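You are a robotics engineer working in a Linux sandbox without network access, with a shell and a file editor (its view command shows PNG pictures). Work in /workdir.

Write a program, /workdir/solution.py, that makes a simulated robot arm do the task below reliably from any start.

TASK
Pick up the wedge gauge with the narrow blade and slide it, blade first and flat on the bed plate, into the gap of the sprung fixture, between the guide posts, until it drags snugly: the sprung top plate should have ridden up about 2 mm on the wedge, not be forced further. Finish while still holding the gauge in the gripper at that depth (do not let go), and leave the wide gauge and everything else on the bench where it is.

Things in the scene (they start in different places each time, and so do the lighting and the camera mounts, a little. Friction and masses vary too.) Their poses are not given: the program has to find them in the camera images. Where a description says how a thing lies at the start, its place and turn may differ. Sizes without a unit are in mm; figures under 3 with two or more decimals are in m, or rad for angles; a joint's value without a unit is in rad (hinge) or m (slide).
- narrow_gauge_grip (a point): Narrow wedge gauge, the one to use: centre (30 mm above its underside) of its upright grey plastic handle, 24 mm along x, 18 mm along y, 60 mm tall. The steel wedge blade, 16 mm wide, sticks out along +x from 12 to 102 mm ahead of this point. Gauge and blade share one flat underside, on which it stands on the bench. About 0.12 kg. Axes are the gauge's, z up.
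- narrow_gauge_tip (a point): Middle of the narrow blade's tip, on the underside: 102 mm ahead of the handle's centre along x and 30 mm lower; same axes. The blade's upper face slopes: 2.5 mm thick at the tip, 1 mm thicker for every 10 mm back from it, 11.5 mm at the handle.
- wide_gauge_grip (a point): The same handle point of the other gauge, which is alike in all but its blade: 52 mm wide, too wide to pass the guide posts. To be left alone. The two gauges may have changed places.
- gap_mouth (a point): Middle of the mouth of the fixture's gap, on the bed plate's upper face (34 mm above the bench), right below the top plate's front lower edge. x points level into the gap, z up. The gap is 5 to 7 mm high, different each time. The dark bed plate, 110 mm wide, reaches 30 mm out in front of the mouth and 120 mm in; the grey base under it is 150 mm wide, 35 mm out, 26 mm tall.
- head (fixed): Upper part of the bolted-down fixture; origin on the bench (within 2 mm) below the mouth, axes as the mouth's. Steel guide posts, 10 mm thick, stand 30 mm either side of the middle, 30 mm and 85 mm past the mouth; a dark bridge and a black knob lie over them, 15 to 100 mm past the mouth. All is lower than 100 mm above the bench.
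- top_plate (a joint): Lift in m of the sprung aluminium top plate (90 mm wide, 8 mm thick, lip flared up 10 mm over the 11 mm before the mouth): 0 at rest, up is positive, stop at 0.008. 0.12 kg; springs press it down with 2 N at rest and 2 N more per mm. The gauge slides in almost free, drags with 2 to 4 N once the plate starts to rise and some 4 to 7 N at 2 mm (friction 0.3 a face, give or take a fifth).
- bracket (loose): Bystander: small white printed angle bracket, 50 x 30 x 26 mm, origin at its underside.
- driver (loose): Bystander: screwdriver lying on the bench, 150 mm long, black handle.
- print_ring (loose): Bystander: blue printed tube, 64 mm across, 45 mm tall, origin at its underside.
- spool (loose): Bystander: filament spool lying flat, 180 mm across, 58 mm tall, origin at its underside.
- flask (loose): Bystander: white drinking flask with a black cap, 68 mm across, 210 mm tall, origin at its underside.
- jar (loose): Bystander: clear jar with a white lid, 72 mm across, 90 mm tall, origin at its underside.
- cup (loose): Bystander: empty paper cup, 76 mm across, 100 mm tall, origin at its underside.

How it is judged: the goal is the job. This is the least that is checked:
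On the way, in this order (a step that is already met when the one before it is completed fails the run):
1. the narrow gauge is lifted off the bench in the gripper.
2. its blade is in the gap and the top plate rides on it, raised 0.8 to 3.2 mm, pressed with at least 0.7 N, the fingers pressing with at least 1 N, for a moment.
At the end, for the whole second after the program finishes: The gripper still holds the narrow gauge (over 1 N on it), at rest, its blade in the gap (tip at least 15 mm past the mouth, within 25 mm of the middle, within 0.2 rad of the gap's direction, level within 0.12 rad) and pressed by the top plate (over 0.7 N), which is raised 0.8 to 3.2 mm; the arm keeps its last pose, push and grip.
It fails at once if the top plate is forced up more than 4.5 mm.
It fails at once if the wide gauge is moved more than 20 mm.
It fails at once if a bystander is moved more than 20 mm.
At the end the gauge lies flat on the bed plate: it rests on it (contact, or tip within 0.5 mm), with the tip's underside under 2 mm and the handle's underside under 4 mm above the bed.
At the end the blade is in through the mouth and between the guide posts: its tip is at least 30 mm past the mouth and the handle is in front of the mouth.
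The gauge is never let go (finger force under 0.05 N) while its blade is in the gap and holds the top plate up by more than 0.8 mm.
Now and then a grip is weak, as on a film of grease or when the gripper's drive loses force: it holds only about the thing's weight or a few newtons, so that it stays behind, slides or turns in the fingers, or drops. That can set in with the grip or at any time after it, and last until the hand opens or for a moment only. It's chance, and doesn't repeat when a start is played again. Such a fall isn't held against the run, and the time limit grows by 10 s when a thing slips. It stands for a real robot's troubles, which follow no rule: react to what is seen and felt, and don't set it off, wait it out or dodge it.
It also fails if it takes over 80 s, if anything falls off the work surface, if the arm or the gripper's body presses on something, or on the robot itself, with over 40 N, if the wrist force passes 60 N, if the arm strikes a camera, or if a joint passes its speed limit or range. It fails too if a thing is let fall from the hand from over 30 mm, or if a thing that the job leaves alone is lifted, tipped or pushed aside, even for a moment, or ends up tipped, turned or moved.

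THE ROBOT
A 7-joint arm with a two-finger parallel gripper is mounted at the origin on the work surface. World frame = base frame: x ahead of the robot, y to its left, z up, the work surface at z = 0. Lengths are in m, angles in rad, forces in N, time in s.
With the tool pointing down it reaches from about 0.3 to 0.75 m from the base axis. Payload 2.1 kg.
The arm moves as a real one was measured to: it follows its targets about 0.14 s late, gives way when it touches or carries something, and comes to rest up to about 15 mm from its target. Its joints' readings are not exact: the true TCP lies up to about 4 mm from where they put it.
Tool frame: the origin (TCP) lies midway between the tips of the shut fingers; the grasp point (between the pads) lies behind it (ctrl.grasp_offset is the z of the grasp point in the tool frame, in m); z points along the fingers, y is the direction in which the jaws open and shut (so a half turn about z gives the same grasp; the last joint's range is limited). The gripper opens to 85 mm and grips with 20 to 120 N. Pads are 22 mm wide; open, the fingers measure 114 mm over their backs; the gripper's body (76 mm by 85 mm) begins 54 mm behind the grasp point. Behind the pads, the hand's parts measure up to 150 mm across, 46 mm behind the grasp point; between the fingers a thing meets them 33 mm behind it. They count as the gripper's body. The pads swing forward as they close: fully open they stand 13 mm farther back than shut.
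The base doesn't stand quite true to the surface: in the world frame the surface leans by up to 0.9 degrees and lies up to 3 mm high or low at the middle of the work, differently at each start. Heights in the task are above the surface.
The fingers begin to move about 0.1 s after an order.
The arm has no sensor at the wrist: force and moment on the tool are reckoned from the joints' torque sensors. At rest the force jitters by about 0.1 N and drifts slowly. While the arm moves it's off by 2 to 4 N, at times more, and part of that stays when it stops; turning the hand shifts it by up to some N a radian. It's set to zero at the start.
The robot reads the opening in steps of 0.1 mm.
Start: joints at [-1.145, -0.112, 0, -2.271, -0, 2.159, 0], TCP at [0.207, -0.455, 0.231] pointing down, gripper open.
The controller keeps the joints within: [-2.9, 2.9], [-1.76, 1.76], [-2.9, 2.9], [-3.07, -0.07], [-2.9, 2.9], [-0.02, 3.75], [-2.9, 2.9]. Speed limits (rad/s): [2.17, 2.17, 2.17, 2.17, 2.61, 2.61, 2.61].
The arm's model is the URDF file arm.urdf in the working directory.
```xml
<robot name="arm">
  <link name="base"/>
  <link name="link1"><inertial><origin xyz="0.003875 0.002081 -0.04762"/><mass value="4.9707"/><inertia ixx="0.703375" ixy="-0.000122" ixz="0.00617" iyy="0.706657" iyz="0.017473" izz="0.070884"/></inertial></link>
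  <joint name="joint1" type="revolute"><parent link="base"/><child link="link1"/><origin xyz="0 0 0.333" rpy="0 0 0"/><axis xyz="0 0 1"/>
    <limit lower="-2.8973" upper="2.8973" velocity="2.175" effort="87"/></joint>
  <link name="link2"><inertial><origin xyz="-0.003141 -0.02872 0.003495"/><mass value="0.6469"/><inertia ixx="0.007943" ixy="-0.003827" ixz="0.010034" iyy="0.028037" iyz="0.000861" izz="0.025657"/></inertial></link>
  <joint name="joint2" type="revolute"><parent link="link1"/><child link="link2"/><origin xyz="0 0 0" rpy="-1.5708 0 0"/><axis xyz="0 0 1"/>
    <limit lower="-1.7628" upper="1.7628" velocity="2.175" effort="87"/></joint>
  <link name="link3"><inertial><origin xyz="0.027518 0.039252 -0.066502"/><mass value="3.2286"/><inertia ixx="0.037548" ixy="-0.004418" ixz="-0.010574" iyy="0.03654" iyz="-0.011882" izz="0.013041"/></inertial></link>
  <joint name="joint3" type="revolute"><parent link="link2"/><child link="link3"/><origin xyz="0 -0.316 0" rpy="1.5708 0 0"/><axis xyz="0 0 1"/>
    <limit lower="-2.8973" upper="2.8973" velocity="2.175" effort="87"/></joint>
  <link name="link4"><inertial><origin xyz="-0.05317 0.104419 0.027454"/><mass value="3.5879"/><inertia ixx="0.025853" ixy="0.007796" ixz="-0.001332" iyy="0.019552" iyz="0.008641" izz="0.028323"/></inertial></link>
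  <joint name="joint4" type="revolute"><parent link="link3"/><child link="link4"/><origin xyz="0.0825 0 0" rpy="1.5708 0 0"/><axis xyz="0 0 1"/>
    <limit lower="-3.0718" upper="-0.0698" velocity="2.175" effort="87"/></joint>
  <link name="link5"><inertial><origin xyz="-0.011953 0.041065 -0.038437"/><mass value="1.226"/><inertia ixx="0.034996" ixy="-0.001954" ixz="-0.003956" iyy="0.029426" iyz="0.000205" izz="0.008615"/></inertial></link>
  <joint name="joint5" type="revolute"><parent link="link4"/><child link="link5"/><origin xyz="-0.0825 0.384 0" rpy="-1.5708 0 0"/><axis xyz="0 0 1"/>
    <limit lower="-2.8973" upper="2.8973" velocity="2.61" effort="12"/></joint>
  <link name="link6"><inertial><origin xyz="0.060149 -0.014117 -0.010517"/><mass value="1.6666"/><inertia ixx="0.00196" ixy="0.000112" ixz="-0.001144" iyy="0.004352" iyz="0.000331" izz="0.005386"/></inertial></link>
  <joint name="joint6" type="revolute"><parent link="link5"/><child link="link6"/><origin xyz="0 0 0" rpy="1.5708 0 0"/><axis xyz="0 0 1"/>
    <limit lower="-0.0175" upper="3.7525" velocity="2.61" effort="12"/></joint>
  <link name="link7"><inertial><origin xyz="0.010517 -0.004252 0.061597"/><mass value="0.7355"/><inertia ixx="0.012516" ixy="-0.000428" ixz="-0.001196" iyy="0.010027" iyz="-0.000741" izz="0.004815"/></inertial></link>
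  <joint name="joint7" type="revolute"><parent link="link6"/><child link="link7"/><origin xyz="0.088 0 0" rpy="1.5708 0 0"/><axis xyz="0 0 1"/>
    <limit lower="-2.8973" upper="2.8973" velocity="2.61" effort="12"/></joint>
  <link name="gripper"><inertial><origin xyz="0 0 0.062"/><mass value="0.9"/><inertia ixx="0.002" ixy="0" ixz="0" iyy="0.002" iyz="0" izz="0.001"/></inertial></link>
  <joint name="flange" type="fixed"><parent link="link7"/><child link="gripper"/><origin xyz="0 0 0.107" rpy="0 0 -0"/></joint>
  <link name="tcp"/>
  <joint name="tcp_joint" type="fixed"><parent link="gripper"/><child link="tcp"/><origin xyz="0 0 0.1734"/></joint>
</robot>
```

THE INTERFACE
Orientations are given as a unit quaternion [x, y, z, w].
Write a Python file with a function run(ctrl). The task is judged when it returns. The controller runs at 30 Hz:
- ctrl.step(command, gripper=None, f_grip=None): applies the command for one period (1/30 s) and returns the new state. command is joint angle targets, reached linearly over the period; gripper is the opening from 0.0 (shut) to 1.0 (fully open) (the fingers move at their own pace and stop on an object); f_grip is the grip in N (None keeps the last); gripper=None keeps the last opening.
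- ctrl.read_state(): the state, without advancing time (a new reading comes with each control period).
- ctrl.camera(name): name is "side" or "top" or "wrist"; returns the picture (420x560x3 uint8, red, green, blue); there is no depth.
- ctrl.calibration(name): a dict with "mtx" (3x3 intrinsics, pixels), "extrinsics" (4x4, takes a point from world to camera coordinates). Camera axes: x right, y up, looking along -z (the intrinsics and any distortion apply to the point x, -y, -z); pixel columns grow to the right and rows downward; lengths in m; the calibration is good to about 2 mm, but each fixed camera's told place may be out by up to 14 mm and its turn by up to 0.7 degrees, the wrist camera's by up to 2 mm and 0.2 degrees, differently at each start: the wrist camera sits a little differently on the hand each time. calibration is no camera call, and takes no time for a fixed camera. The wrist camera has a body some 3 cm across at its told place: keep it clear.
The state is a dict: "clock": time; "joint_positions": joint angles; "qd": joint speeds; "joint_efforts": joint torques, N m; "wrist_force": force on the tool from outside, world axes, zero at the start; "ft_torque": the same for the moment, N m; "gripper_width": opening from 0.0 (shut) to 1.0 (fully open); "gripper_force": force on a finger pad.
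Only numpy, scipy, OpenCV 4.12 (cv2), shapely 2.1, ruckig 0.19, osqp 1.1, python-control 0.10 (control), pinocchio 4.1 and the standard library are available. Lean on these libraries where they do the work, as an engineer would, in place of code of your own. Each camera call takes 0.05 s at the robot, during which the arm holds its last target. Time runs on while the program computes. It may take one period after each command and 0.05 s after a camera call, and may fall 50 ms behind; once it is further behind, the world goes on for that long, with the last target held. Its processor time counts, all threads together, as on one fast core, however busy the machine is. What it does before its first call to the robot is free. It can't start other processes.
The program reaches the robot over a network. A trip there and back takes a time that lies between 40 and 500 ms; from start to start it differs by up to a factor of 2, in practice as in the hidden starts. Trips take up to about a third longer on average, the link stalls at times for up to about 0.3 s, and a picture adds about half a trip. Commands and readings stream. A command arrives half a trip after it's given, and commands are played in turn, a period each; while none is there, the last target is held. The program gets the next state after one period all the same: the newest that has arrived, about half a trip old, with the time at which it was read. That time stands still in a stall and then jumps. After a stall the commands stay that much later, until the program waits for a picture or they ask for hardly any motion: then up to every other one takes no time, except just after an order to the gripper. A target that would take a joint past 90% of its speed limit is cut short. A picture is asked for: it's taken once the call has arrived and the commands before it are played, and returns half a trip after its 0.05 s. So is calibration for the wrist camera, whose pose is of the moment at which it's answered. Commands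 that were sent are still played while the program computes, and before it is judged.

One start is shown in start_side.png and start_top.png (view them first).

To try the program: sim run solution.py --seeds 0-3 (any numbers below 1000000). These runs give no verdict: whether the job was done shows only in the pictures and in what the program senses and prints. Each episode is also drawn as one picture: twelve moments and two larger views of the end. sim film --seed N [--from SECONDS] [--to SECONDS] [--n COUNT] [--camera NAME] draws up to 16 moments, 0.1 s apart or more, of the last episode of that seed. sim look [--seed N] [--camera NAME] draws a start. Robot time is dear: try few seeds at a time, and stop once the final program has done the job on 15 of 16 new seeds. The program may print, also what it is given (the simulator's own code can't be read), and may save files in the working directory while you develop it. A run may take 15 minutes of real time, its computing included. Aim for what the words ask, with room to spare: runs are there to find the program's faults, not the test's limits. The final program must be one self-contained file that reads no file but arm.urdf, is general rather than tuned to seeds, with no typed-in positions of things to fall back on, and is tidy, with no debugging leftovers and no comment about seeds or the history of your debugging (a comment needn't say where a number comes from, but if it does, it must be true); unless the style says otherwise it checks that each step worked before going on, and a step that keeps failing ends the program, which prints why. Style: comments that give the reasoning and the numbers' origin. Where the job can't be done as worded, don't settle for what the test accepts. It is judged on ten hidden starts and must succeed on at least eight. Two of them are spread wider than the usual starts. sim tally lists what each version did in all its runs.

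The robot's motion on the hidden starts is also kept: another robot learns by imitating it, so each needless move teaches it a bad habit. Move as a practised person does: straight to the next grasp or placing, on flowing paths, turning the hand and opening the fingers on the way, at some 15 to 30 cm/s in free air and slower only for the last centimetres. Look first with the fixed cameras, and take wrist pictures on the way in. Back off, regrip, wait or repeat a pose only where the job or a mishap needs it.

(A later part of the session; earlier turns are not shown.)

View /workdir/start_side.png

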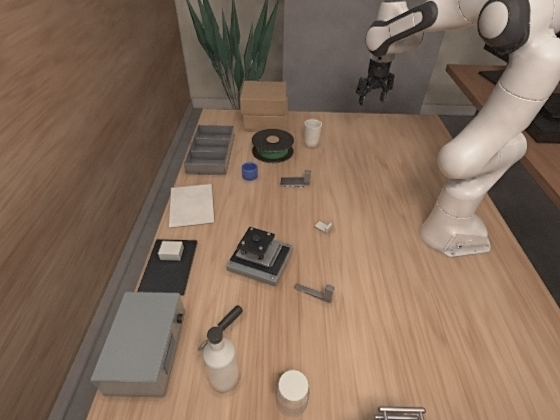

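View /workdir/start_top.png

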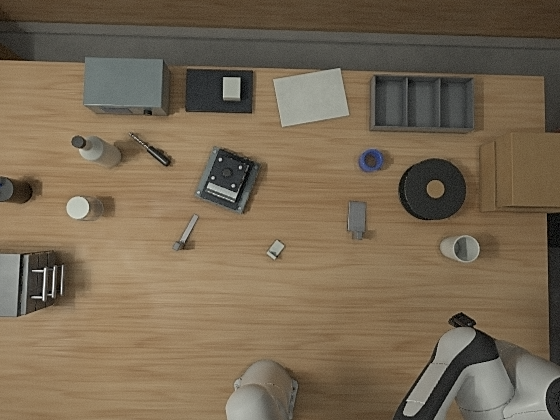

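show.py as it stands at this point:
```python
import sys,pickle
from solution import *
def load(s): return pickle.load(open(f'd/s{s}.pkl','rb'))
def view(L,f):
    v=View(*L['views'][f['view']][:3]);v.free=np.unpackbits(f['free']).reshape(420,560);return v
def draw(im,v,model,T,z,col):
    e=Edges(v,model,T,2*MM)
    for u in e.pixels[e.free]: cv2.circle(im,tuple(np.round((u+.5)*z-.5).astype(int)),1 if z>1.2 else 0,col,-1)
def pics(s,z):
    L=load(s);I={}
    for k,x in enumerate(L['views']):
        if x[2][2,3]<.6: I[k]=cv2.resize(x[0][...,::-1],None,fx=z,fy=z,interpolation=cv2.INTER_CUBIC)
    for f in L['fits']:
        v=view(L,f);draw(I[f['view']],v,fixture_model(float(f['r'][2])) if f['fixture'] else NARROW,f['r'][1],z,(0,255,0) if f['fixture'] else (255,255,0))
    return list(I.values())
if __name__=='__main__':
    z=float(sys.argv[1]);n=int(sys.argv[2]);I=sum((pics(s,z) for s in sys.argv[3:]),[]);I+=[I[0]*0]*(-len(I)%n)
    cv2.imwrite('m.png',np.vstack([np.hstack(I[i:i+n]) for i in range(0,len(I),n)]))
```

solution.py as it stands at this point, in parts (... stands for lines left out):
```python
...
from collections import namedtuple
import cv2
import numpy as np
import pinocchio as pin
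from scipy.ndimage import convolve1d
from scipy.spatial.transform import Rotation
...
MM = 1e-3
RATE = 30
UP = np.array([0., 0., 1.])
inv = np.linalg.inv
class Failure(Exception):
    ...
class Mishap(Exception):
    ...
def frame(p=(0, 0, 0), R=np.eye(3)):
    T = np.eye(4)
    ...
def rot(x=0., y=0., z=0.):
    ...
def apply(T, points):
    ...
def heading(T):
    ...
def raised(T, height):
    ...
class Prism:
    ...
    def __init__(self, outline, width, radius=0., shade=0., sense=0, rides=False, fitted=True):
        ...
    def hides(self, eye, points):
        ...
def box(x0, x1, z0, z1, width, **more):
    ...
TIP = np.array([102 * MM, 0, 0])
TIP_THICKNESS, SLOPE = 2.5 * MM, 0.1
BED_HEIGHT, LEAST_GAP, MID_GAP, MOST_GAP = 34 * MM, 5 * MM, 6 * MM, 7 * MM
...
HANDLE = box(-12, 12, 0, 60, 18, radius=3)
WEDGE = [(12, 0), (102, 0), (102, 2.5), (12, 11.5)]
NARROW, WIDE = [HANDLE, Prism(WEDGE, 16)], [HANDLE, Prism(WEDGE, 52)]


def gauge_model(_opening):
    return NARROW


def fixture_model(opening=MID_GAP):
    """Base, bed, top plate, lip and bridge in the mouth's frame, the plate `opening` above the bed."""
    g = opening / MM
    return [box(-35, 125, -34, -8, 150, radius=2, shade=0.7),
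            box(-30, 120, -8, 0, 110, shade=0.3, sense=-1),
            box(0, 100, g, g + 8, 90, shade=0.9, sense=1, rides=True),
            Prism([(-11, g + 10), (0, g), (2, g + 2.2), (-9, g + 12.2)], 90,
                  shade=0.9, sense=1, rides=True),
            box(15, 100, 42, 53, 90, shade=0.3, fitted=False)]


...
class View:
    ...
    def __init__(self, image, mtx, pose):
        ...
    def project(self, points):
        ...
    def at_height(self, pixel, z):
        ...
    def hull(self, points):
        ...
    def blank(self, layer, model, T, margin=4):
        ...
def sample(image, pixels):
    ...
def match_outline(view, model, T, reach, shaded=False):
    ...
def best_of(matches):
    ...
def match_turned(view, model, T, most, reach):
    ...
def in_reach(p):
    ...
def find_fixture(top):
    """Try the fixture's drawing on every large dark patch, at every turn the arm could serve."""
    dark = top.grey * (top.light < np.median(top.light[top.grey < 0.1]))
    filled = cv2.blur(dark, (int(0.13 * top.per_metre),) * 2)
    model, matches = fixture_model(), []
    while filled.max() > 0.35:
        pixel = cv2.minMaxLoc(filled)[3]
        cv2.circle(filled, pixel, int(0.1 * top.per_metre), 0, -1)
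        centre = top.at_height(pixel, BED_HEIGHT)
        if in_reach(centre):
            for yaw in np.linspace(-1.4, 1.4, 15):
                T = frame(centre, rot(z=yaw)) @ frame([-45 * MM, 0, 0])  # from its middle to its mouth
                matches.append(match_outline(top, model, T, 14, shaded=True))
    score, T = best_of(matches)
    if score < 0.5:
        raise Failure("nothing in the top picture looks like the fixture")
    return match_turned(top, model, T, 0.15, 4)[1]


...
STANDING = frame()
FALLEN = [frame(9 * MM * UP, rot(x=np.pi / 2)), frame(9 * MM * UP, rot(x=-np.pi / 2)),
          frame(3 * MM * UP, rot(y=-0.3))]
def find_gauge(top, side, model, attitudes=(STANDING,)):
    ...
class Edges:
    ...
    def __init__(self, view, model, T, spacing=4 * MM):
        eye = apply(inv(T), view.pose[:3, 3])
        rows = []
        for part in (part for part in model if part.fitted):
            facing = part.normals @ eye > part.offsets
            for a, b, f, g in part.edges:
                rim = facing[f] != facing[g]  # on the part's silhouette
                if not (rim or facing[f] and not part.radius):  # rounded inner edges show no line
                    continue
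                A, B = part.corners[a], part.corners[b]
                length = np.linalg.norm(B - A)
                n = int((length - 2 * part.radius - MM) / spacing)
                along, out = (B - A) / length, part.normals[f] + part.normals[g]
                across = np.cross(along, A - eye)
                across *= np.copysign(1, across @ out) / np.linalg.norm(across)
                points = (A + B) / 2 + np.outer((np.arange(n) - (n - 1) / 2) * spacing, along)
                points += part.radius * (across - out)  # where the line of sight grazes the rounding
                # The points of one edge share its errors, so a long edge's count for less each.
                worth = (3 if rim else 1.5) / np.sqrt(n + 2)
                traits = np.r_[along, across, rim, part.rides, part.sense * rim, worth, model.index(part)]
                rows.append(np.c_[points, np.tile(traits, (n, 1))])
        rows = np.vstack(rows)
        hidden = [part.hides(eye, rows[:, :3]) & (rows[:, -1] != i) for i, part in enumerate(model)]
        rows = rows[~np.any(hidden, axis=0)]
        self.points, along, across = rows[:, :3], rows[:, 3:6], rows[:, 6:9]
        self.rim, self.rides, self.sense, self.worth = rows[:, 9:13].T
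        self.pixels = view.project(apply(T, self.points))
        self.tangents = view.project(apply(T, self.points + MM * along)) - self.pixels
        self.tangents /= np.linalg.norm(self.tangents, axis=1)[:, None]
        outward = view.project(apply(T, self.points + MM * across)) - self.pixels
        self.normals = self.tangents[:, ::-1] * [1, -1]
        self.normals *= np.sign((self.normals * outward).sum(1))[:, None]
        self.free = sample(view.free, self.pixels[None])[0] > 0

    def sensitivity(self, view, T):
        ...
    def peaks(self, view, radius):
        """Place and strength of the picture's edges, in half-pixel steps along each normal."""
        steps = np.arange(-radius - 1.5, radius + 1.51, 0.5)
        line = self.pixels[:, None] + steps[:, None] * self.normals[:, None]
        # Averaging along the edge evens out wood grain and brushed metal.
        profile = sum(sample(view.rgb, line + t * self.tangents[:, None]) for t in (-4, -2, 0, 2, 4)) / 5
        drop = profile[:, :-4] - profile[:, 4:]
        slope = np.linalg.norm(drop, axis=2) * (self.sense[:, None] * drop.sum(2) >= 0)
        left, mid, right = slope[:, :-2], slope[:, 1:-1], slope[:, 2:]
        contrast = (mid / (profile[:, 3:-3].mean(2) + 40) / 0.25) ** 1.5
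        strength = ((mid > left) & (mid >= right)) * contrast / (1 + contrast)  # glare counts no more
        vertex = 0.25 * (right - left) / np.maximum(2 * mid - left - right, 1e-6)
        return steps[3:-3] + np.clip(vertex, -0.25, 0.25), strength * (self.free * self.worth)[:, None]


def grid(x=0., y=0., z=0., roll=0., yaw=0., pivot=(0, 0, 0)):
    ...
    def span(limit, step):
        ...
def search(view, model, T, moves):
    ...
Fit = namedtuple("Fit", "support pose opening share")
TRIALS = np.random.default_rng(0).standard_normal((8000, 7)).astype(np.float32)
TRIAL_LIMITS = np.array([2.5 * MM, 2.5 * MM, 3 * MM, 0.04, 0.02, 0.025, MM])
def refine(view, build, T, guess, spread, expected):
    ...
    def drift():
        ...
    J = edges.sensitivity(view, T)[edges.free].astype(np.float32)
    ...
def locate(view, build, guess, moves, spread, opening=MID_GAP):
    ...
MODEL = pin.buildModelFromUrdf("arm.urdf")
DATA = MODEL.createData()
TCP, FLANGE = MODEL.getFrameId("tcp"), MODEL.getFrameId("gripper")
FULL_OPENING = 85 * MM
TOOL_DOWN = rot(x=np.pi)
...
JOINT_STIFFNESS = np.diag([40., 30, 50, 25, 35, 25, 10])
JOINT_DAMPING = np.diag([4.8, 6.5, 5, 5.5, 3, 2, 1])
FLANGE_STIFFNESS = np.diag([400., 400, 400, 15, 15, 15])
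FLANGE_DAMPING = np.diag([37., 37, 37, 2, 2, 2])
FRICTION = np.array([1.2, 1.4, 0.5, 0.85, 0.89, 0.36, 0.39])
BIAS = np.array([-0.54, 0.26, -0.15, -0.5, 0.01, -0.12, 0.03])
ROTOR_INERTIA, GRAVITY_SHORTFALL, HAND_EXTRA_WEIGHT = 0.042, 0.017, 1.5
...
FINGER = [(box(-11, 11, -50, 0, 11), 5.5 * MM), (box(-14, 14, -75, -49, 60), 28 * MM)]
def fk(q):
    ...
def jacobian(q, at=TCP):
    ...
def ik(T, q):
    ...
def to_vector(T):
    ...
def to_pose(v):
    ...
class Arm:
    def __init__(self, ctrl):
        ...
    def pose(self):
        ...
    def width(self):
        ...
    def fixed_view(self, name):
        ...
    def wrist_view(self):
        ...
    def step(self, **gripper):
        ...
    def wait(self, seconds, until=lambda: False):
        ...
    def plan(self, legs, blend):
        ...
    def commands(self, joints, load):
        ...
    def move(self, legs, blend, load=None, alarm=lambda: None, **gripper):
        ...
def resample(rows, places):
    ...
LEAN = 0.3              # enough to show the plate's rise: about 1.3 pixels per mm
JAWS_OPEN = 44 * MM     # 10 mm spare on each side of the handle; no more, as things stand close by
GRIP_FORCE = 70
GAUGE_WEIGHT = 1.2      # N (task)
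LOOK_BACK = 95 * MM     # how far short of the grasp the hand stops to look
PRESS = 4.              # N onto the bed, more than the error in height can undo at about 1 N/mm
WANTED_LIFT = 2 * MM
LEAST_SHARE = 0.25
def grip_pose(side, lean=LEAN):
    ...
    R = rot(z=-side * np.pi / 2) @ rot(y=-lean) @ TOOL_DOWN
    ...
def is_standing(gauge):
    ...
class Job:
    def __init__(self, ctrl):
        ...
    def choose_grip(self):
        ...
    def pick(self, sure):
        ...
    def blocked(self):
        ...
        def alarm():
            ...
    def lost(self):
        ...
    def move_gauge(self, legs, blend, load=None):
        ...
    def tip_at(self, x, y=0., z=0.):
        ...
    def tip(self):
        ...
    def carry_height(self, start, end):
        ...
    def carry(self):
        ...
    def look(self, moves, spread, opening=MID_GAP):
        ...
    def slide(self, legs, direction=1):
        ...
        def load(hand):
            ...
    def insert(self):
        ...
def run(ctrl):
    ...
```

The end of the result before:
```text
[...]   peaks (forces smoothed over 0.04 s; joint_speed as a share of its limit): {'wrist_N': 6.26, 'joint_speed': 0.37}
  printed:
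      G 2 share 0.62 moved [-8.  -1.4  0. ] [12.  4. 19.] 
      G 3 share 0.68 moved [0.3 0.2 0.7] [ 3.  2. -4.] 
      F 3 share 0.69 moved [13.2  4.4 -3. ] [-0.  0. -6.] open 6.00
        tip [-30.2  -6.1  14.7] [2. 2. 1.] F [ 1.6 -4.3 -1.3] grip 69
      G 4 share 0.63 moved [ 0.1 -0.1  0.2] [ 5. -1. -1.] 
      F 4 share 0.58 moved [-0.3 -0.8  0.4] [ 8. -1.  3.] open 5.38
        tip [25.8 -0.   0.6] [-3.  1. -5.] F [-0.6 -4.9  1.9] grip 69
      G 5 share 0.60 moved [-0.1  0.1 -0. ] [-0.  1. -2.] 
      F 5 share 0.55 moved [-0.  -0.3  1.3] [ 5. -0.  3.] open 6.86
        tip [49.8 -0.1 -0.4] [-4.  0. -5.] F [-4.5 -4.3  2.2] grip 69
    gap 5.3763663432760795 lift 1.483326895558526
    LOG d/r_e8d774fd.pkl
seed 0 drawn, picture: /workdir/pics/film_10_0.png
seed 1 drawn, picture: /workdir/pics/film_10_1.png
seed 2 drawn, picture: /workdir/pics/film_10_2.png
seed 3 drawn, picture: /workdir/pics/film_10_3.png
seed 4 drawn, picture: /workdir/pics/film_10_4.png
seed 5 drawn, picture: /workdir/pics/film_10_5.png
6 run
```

```bash
cd /workdir; cat > fo.py <<'E'
from show import *
import matplotlib;matplotlib.use('Agg');import matplotlib.pyplot as P
S=sys.argv[1:];f,A=P.subplots((len(S)+2)//3,3,figsize=(18,4*((len(S)+2)//3)),squeeze=False)
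for s,a in zip(S,A.flat):
    L=load(s);lk=L['looks'];st=L['steps'][lk[0][0]:];_,F,H,o=lk[-1];g=lk[1][3]
    tip=np.array([apply(inv(F)@fk(x[1]['joint_positions'])@H,TIP) for x in st])*1e3;fo=np.array([F[:3,:3].T@x[1]['wrist_force'] for x in st])
    a.plot(tip[:,0],fo[:,0]-fo[0,0],'.-');a.plot(tip[:,0],fo[:,2]-fo[0,2]);a.plot(tip[:,0],tip[:,2]);a.axvline((g*1e3-2.5)*10,c='k');a.grid();a.set_title(s);a.set_ylim(-10,8)
P.tight_layout();P.savefig('m2.png')
E
python3 fo.py 0 2 3 4 5; cat > zoom.py <<'E'
from show import *
I=[]
for s in sys.argv[1:]:
    p=pics(s,2.2)
    for im in p[-2:]:
        L=load(s);right=apply(inv(L['views'][-1][2]),L['looks'][-1][1][:3,3])[0]>0
        I.append(im[:760,-480:] if right else im[:760,:480])
I+=[I[0]*0]*(-len(I)%4)
cv2.imwrite('m.png',np.vstack([np.hstack(I[i:i+4]) for i in range(0,len(I),4)]))
E
python3 zoom.py 2 5 3 4
```

View /workdir/m2.png

View /workdir/m.png

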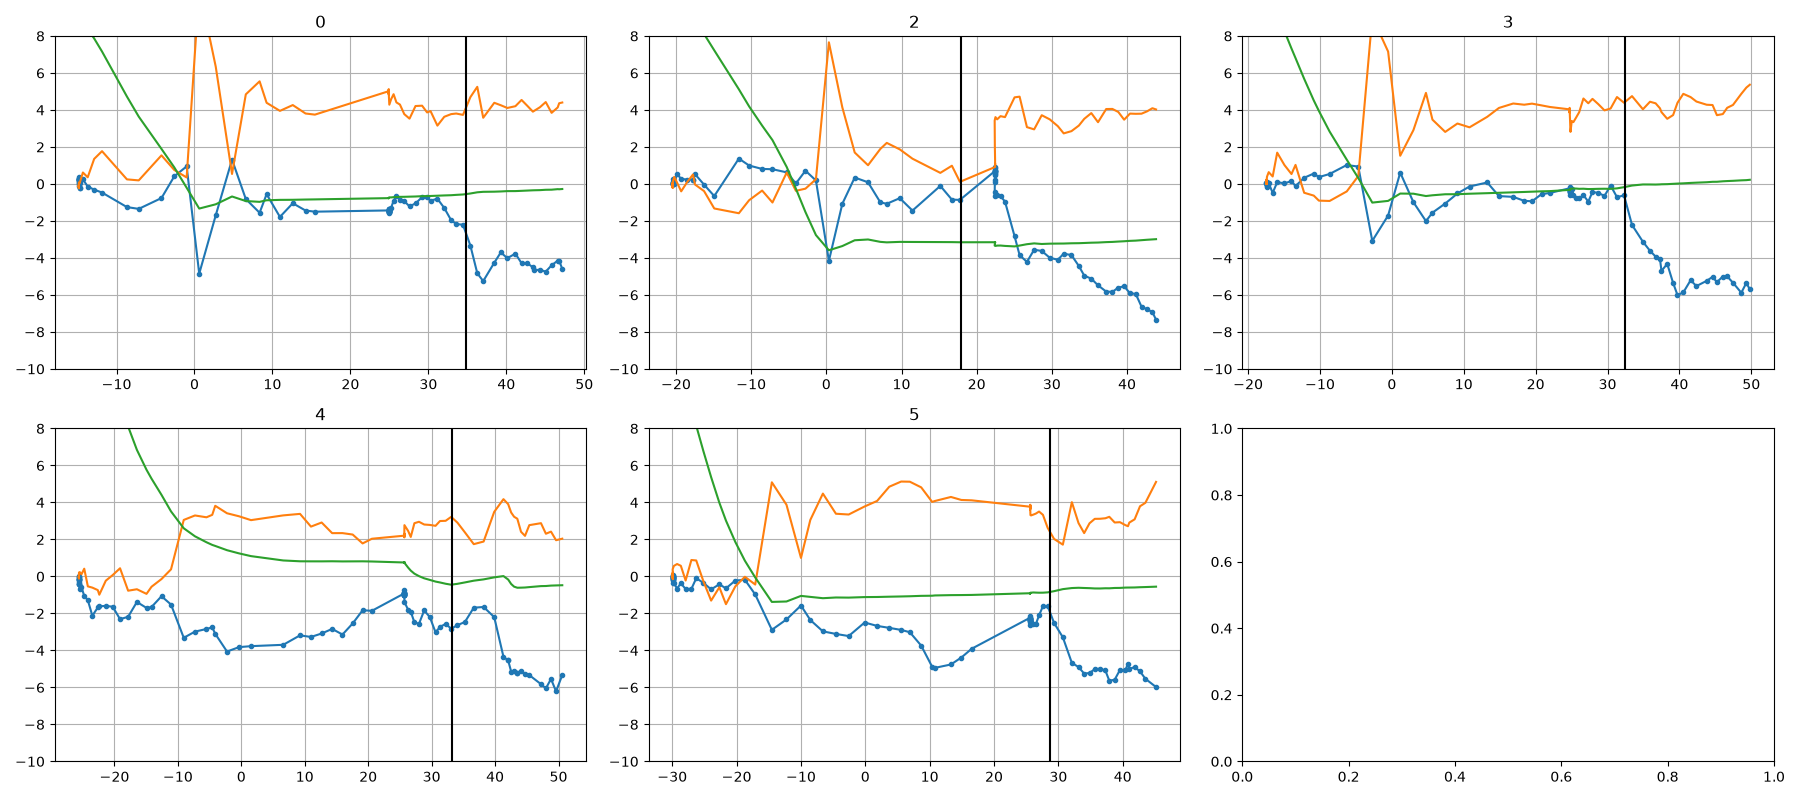

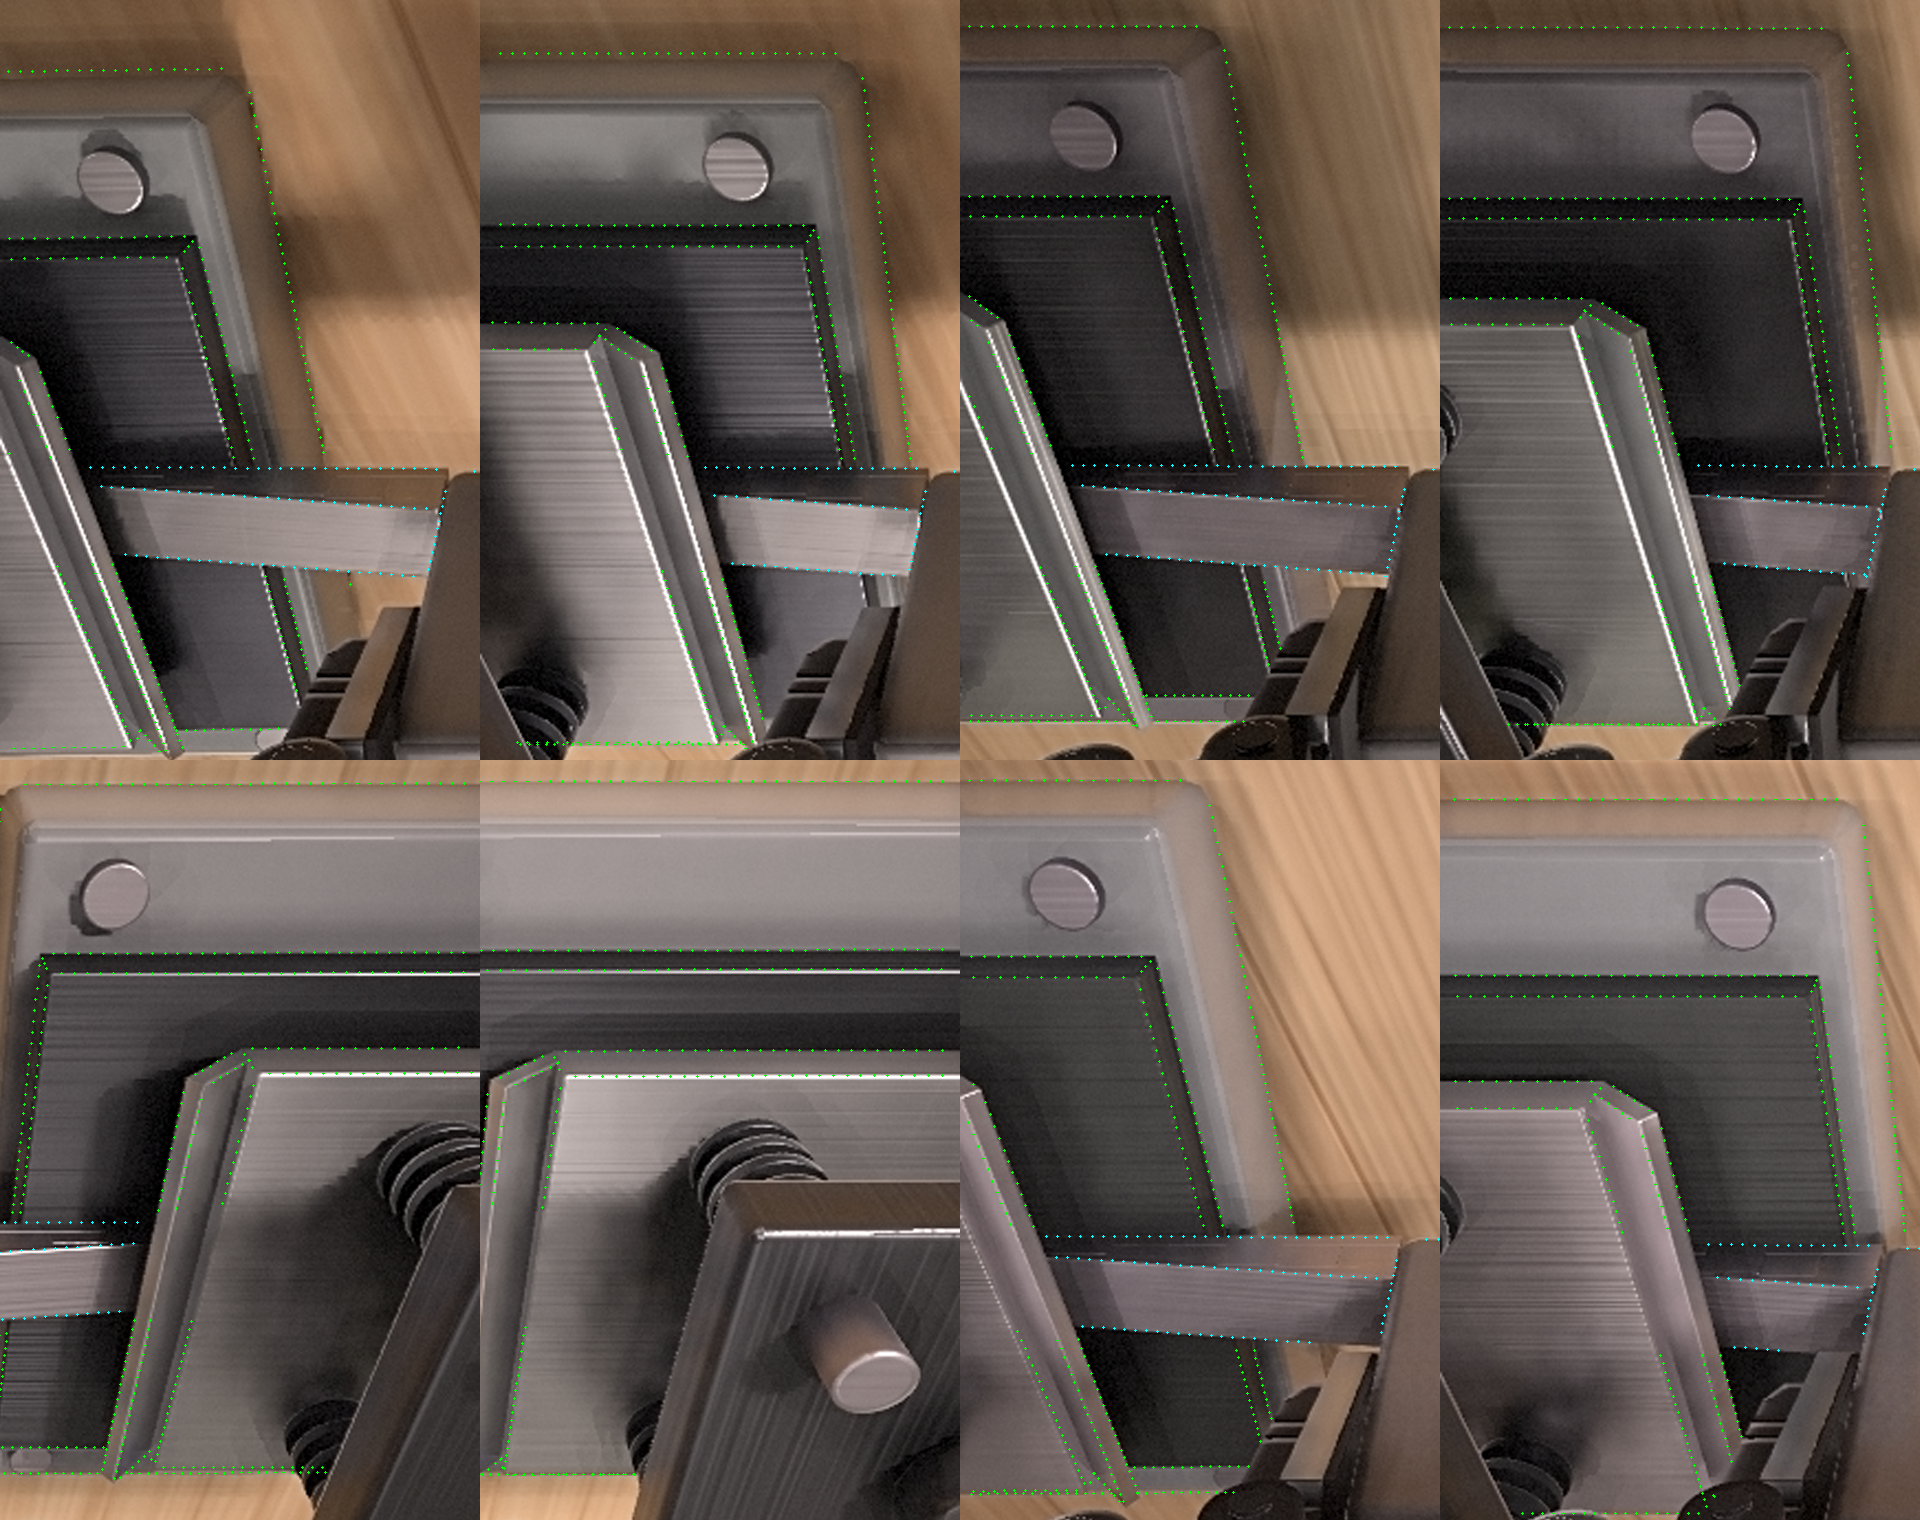

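```bash
cd /workdir; cat > res.py <<'E'
from show import *
import solution as S
np.set_printoptions(precision=2,suppress=True,linewidth=220)
# named lines: (x0,y,z)->(x1,y,z); y sign = near side
def lines(g,s):
    Y=lambda x0,x1,y,z:((x0,s*y,z),(x1,s*y,z));X=lambda x,z,y0,y1:((x,s*y0,z),(x,s*y1,z))
    return dict(base=Y(-28,60,74.2,-33.6),bedlo=Y(-27,60,55,-8),bedhi=Y(-27,60,55,0),pllo=Y(2,60,45,g),plhi=Y(2,60,45,g+8),bedfar=Y(-28,-14,-55,0),basefar=Y(-32,-14,-74.3,-8.5),plfar=Y(3,20,-45,g+8),
     bedfl=X(-30,-8,15,52),bedfh=X(-30,0,15,52),lip=X(-11,g+10,15,43),lip2=X(-9,g+12.2,15,43),plf=X(0,g+8,15,43))
import matplotlib;matplotlib.use('Agg');import matplotlib.pyplot as P
SS=sys.argv[1:];f,A=P.subplots(2*len(SS),13,figsize=(20,3*len(SS)))
for si,s in enumerate(SS):
  L=load(s)
  for k,fi in enumerate([f for f in L['fits'] if f['fixture']][1:3]):
    v=view(L,fi);T=fi['r'][1];g=float(fi['r'][2])*1e3;sd=np.sign(apply(inv(T),v.pose[:3,3])[1]);print(s,v.mtx[0],v.mtx[1,2],T[:3,3]*1e3,pin.log3(T[:3,:3])*1e3)
    for a,(n,(p,q)) in zip(A[2*si+k],lines(g,sd).items()):
        pts=np.linspace(p,q,60)*1e-3;px=v.project(apply(T,pts));ok=sample(v.free,px[None])[0]>0;a.set_title(s+' '+n,fontsize=9);a.set_yticks([])
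        if ok.sum()<3:continue
        d=px[-1]-px[0];d/=np.linalg.norm(d);nn=np.array([-d[1],d[0]]);nn*=np.sign(nn[1]) if abs(nn[1])>.7 else np.sign(nn[0])*sd
        st=np.arange(-7,7.1,.25);pr=sample(v.rgb,px[ok][:,None]+st[:,None]*nn).mean(0);a.plot(st,pr[:,0],'r',st,pr[:,2],'b');a.axvline(0,c='k',lw=.6)
P.tight_layout(pad=.2);P.savefig('m.png')
E
python3 res.py 0 2 3 4 5
```

View /workdir/m.png

```text
0 [457.56   0.   276.4 ] 200.51468632870893 [ 599.89 -113.01   36.32] [   9.58   -1.52 -333.07]
0 [457.56   0.   276.4 ] 200.51468632870893 [ 600.23 -112.93   36.78] [  10.2    -0.2  -331.56]
2 [457.56   0.   276.4 ] 200.51468632870893 [568.53  80.28  36.16] [  -4.27   -2.91 -292.73]
2 [457.56   0.   276.4 ] 200.51468632870893 [569.14  80.31  36.49] [  -2.62   -4.09 -291.87]
3 [457.56   0.   276.4 ] 200.51468632870893 [ 579.02 -130.49   31.74] [  5.52 -10.6   59.85]
3 [457.56   0.   276.4 ] 200.51468632870893 [ 579.09 -130.13   32.74] [ 3.28 -9.64 60.52]
4 [457.56   0.   276.4 ] 200.51468632870893 [645.93   5.71  34.85] [  -4.93    2.22 -290.61]
4 [457.56   0.   276.4 ] 200.51468632870893 [646.1    5.68  34.96] [  -3.74    0.11 -291.14]
5 [457.56   0.   276.4 ] 200.51468632870893 [626.59  -9.25  31.5 ] [   7.72   -1.39 -152.39]
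5 [457.56   0.   276.4 ] 200.51468632870893 [626.54  -9.54  32.77] [  12.24   -2.14 -149.78]
```

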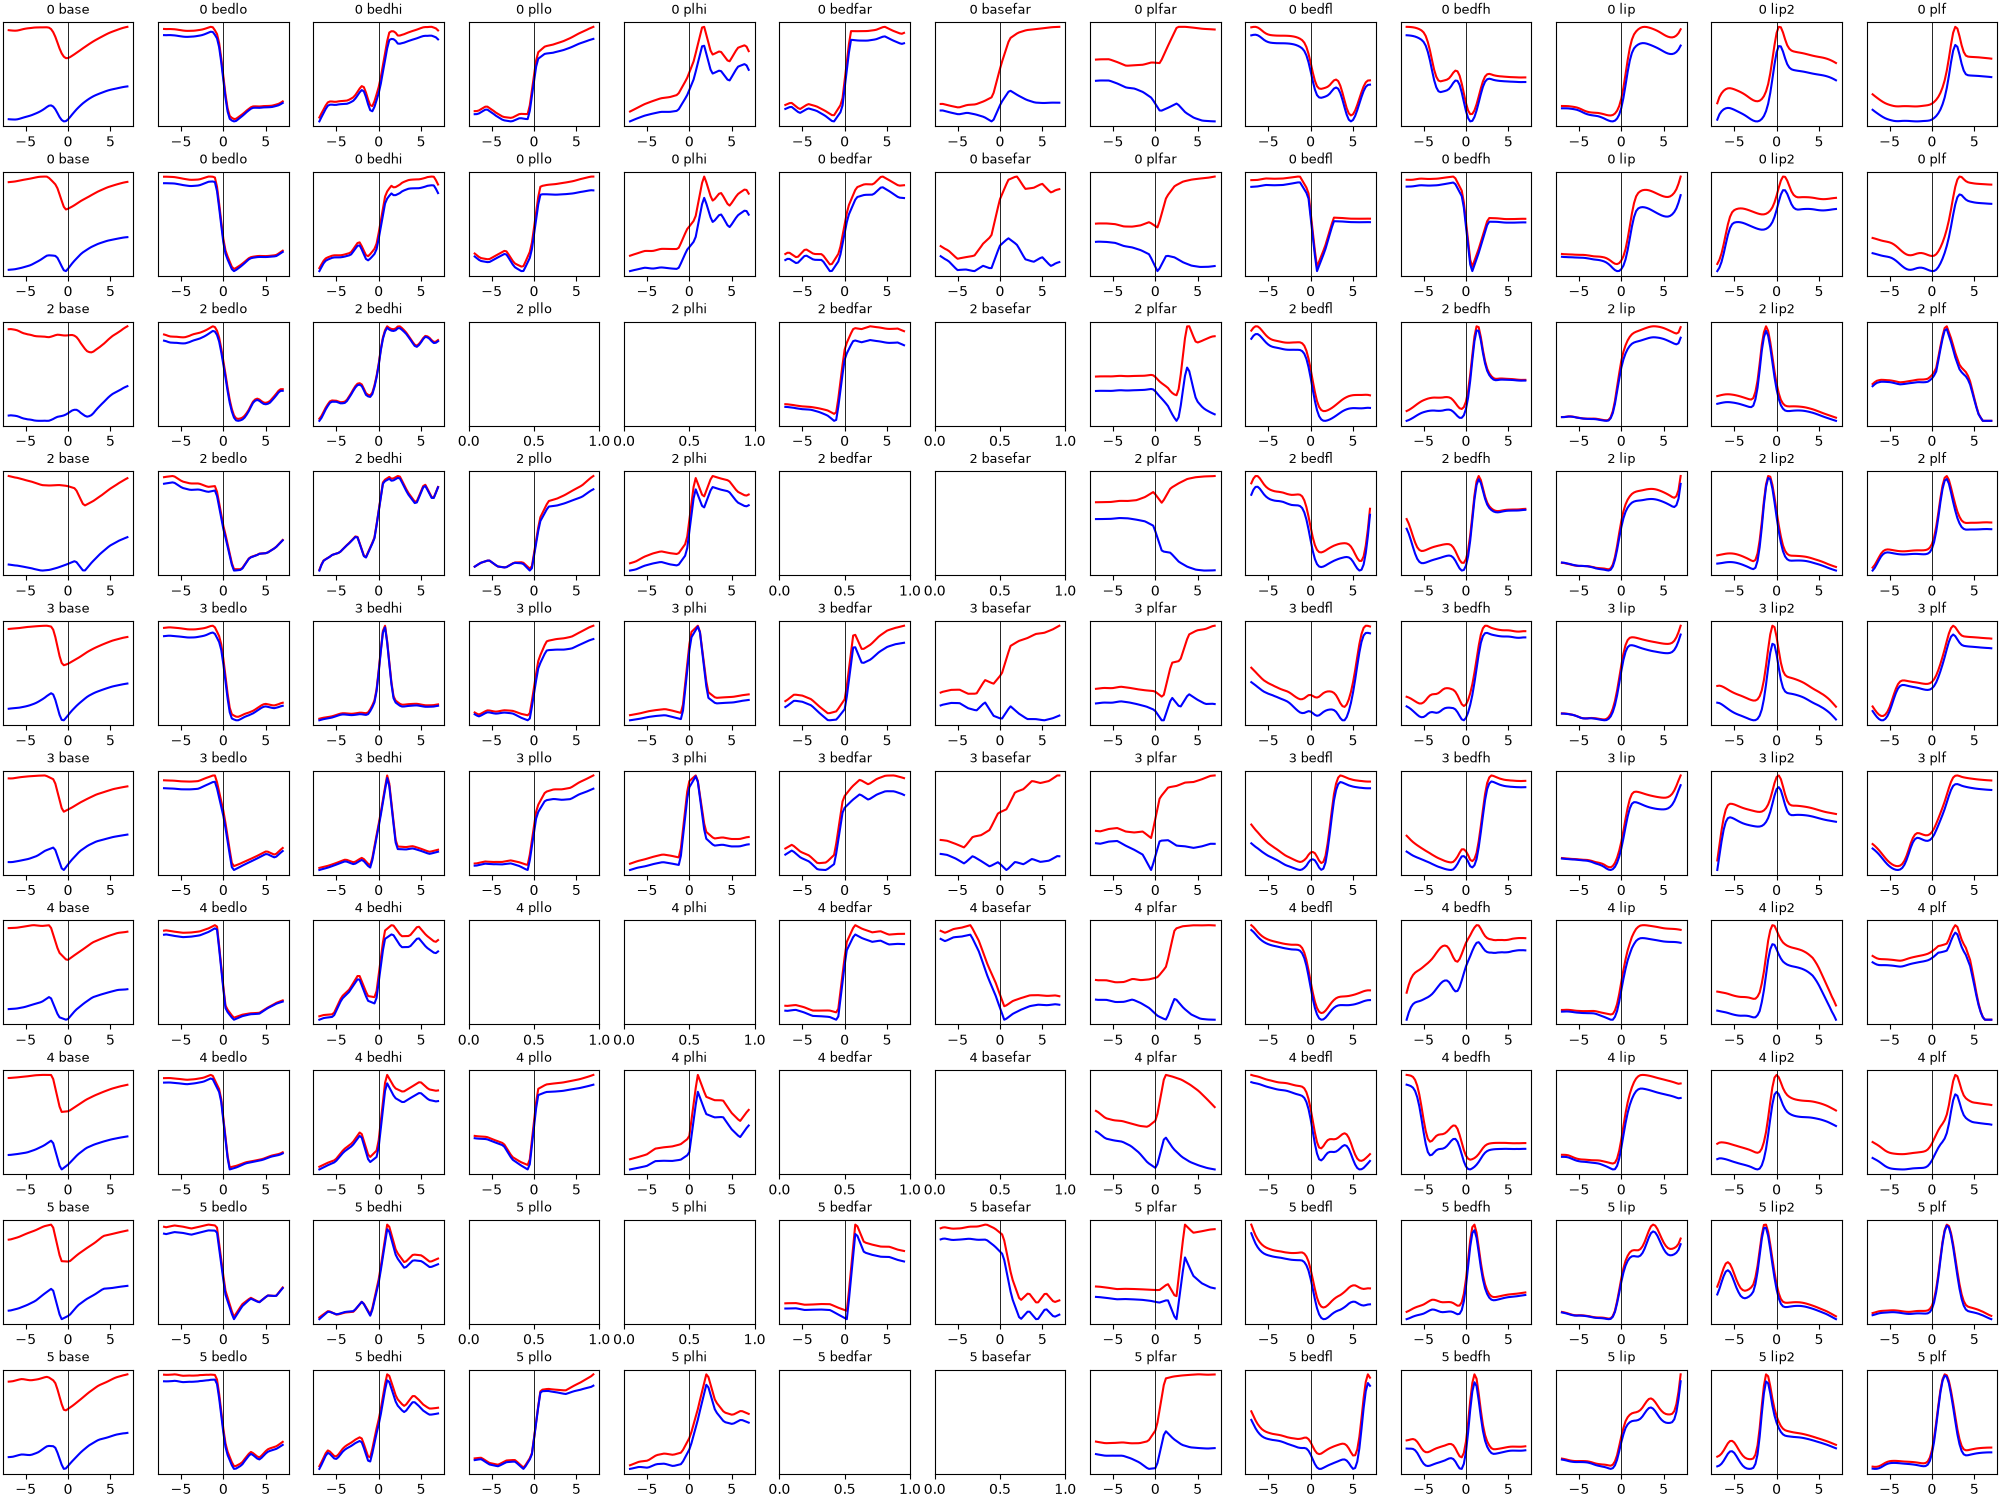

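```bash
cd /workdir; cat > var.py <<'E'
import os;os.environ['OPENBLAS_NUM_THREADS']='1'
import sys,pickle,numpy as np
np.set_printoptions(precision=2,suppress=True,linewidth=220)
ON={'0':35,'2':25,'3':32.5,'4':40,'5':29.5}
src=open('solution.py').read()
def test(name,reps,sp=[5,5,5,.015,.01,.02,1],verbose=0):
    s=src
    for a,b in reps:
        assert a in s,a
        s=s.replace(a,b)
    N={};exec(s,N);inv=np.linalg.inv;R=[]
    for sd,on in ON.items():
        L=pickle.load(open(f'd/s{sd}.pkl','rb'));row=[]
        for k,f in enumerate([f for f in L['fits'] if f['fixture']][1:3]):
            v=N['View'](*L['views'][f['view']][:3]);v.free=np.unpackbits(f['free']).reshape(420,560)
            G=[g for g in L['fits'] if g['view']==f['view'] and not g['fixture']][-1]['r'][1]
            T=f['r'][1];T=N['frame'](T[:3,3],N['rot'](z=N['heading'](T)))
            r=N['locate'](v,N['fixture_model'],T,N['grid'](y=.003,z=.004),sp,.006+.002*k)
            tip=N['apply'](inv(r.pose)@G,N['TIP'])*1e3
            row+=[r.opening*1e3-2.5-.1*(on if k==0 else tip[0]),tip[2],N['pin'].log3(r.pose[:3,:3])[0]*1e3]
        R.append(row)
    R=np.array(R);print(name,'\n gap err',R[:,0],'P4 err',R[:,3],'tipz',R[:,1],R[:,4],'roll',R[:,2].round(0),R[:,5].round(0))
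if __name__=='__main__':
  knee=("+ 40) / 0.25)","+ 40) / 0.1)");inner=("(3 if rim else 1.5)","(3 if rim else 0.2)")
  bev=lambda r:[("facing[f] and not part.radius","facing[f] and part.radius<MM"),("shade=0.3, sense=-1","radius=%g, shade=0.3, sense=-1"%r),("shade=0.9, sense=1","radius=%g, shade=0.9, sense=1"%r)]
  test('base',[]);test('knee',[knee]);test('inner',[inner]);test('both',[knee,inner]);test('bev.4',[knee,inner]+bev(.4));test('bev.8',[knee,inner]+bev(.8))
  test('r1.5',[knee,inner,("radius=2,","radius=1.5,")]+bev(.4));test('r3',[knee,inner,("radius=2,","radius=3,")]+bev(.4))
E
python3 var.py
```

```text
base 
 gap err [-0.    0.   -0.02 -0.65 -0.05] P4 err [-0.4  -0.3  -0.12 -0.29 -0.57] tipz [-0.2  -0.54  1.18 -0.51  0.64] [-0.05 -0.66  0.15 -0.9  -0.41] roll [ 9. 12.  5. -5.  8.] [11. 11.  0. -3. 14.]
knee 
 gap err [-0.04  0.02 -0.04 -0.71 -0.01] P4 err [-0.45 -0.3  -0.12 -0.3  -0.58] tipz [-0.26 -0.57  1.21 -0.54  0.6 ] [ 0.04 -0.62  0.3  -0.84 -0.43] roll [ 9. 12.  6. -5.  9.] [12. 12. -0. -4. 14.]
inner 
 gap err [-0.05  0.01 -0.1  -0.64 -0.23] P4 err [-0.33 -0.18 -0.17 -0.33 -0.54] tipz [-0.15 -0.44  1.03 -0.43  0.54] [ 0.31 -0.43  0.08 -0.74 -0.32] roll [10. 12.  7. -4.  8.] [11. 11.  1. -3. 15.]
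both 
 gap err [-0.09  0.04 -0.14 -0.7  -0.21] P4 err [-0.4  -0.21 -0.12 -0.28 -0.62] tipz [-0.21 -0.45  1.01 -0.42  0.56] [ 0.37 -0.49  0.08 -0.45 -0.29] roll [ 9. 12.  7. -4.  8.] [12. 12.  1. -4. 14.]
bev.4 
 gap err [ 0.    0.07 -0.09 -0.63  0.02] P4 err [-0.26 -0.1  -0.23 -0.06 -0.68] tipz [-0.1  -0.53  0.98 -0.39  1.05] [ 0.49 -0.35  1.15  0.21 -0.11] roll [ 6. 16.  4. -2. 11.] [ 7. 14.  5. -3. 16.]
bev.8 
 gap err [ 0.11  0.11 -0.03 -0.61  0.16] P4 err [-0.11  0.03 -0.34  0.01 -0.66] tipz [ 0.33 -0.47  0.91 -0.35  1.3 ] [ 0.71 -0.11  0.45  0.02  0.1 ] roll [ 4. 21.  0. -1. 13.] [ 3. 17. -2.  1. 18.]
r1.5 
 gap err [ 0.22  0.12 -0.   -0.48  0.24] P4 err [-0.05  0.19 -0.18  0.02 -0.49] tipz [ 0.48 -0.28  1.27 -0.08  1.58] [1.06 0.32 0.76 0.34 0.36] roll [ 5. 18.  2. -2. 12.] [ 6. 15. -0. -1. 17.]
r3 
 gap err [-0.35 -0.03 -0.27 -0.76 -0.36] P4 err [-0.59 -0.4  -0.53 -0.43 -1.01] tipz [-0.97 -0.88  0.45 -0.9  -0.02] [-0.29 -1.05  0.29 -0.69 -1.  ] roll [ 8. 14.  7. -3.  9.] [10. 12.  8. -6. 15.]
```

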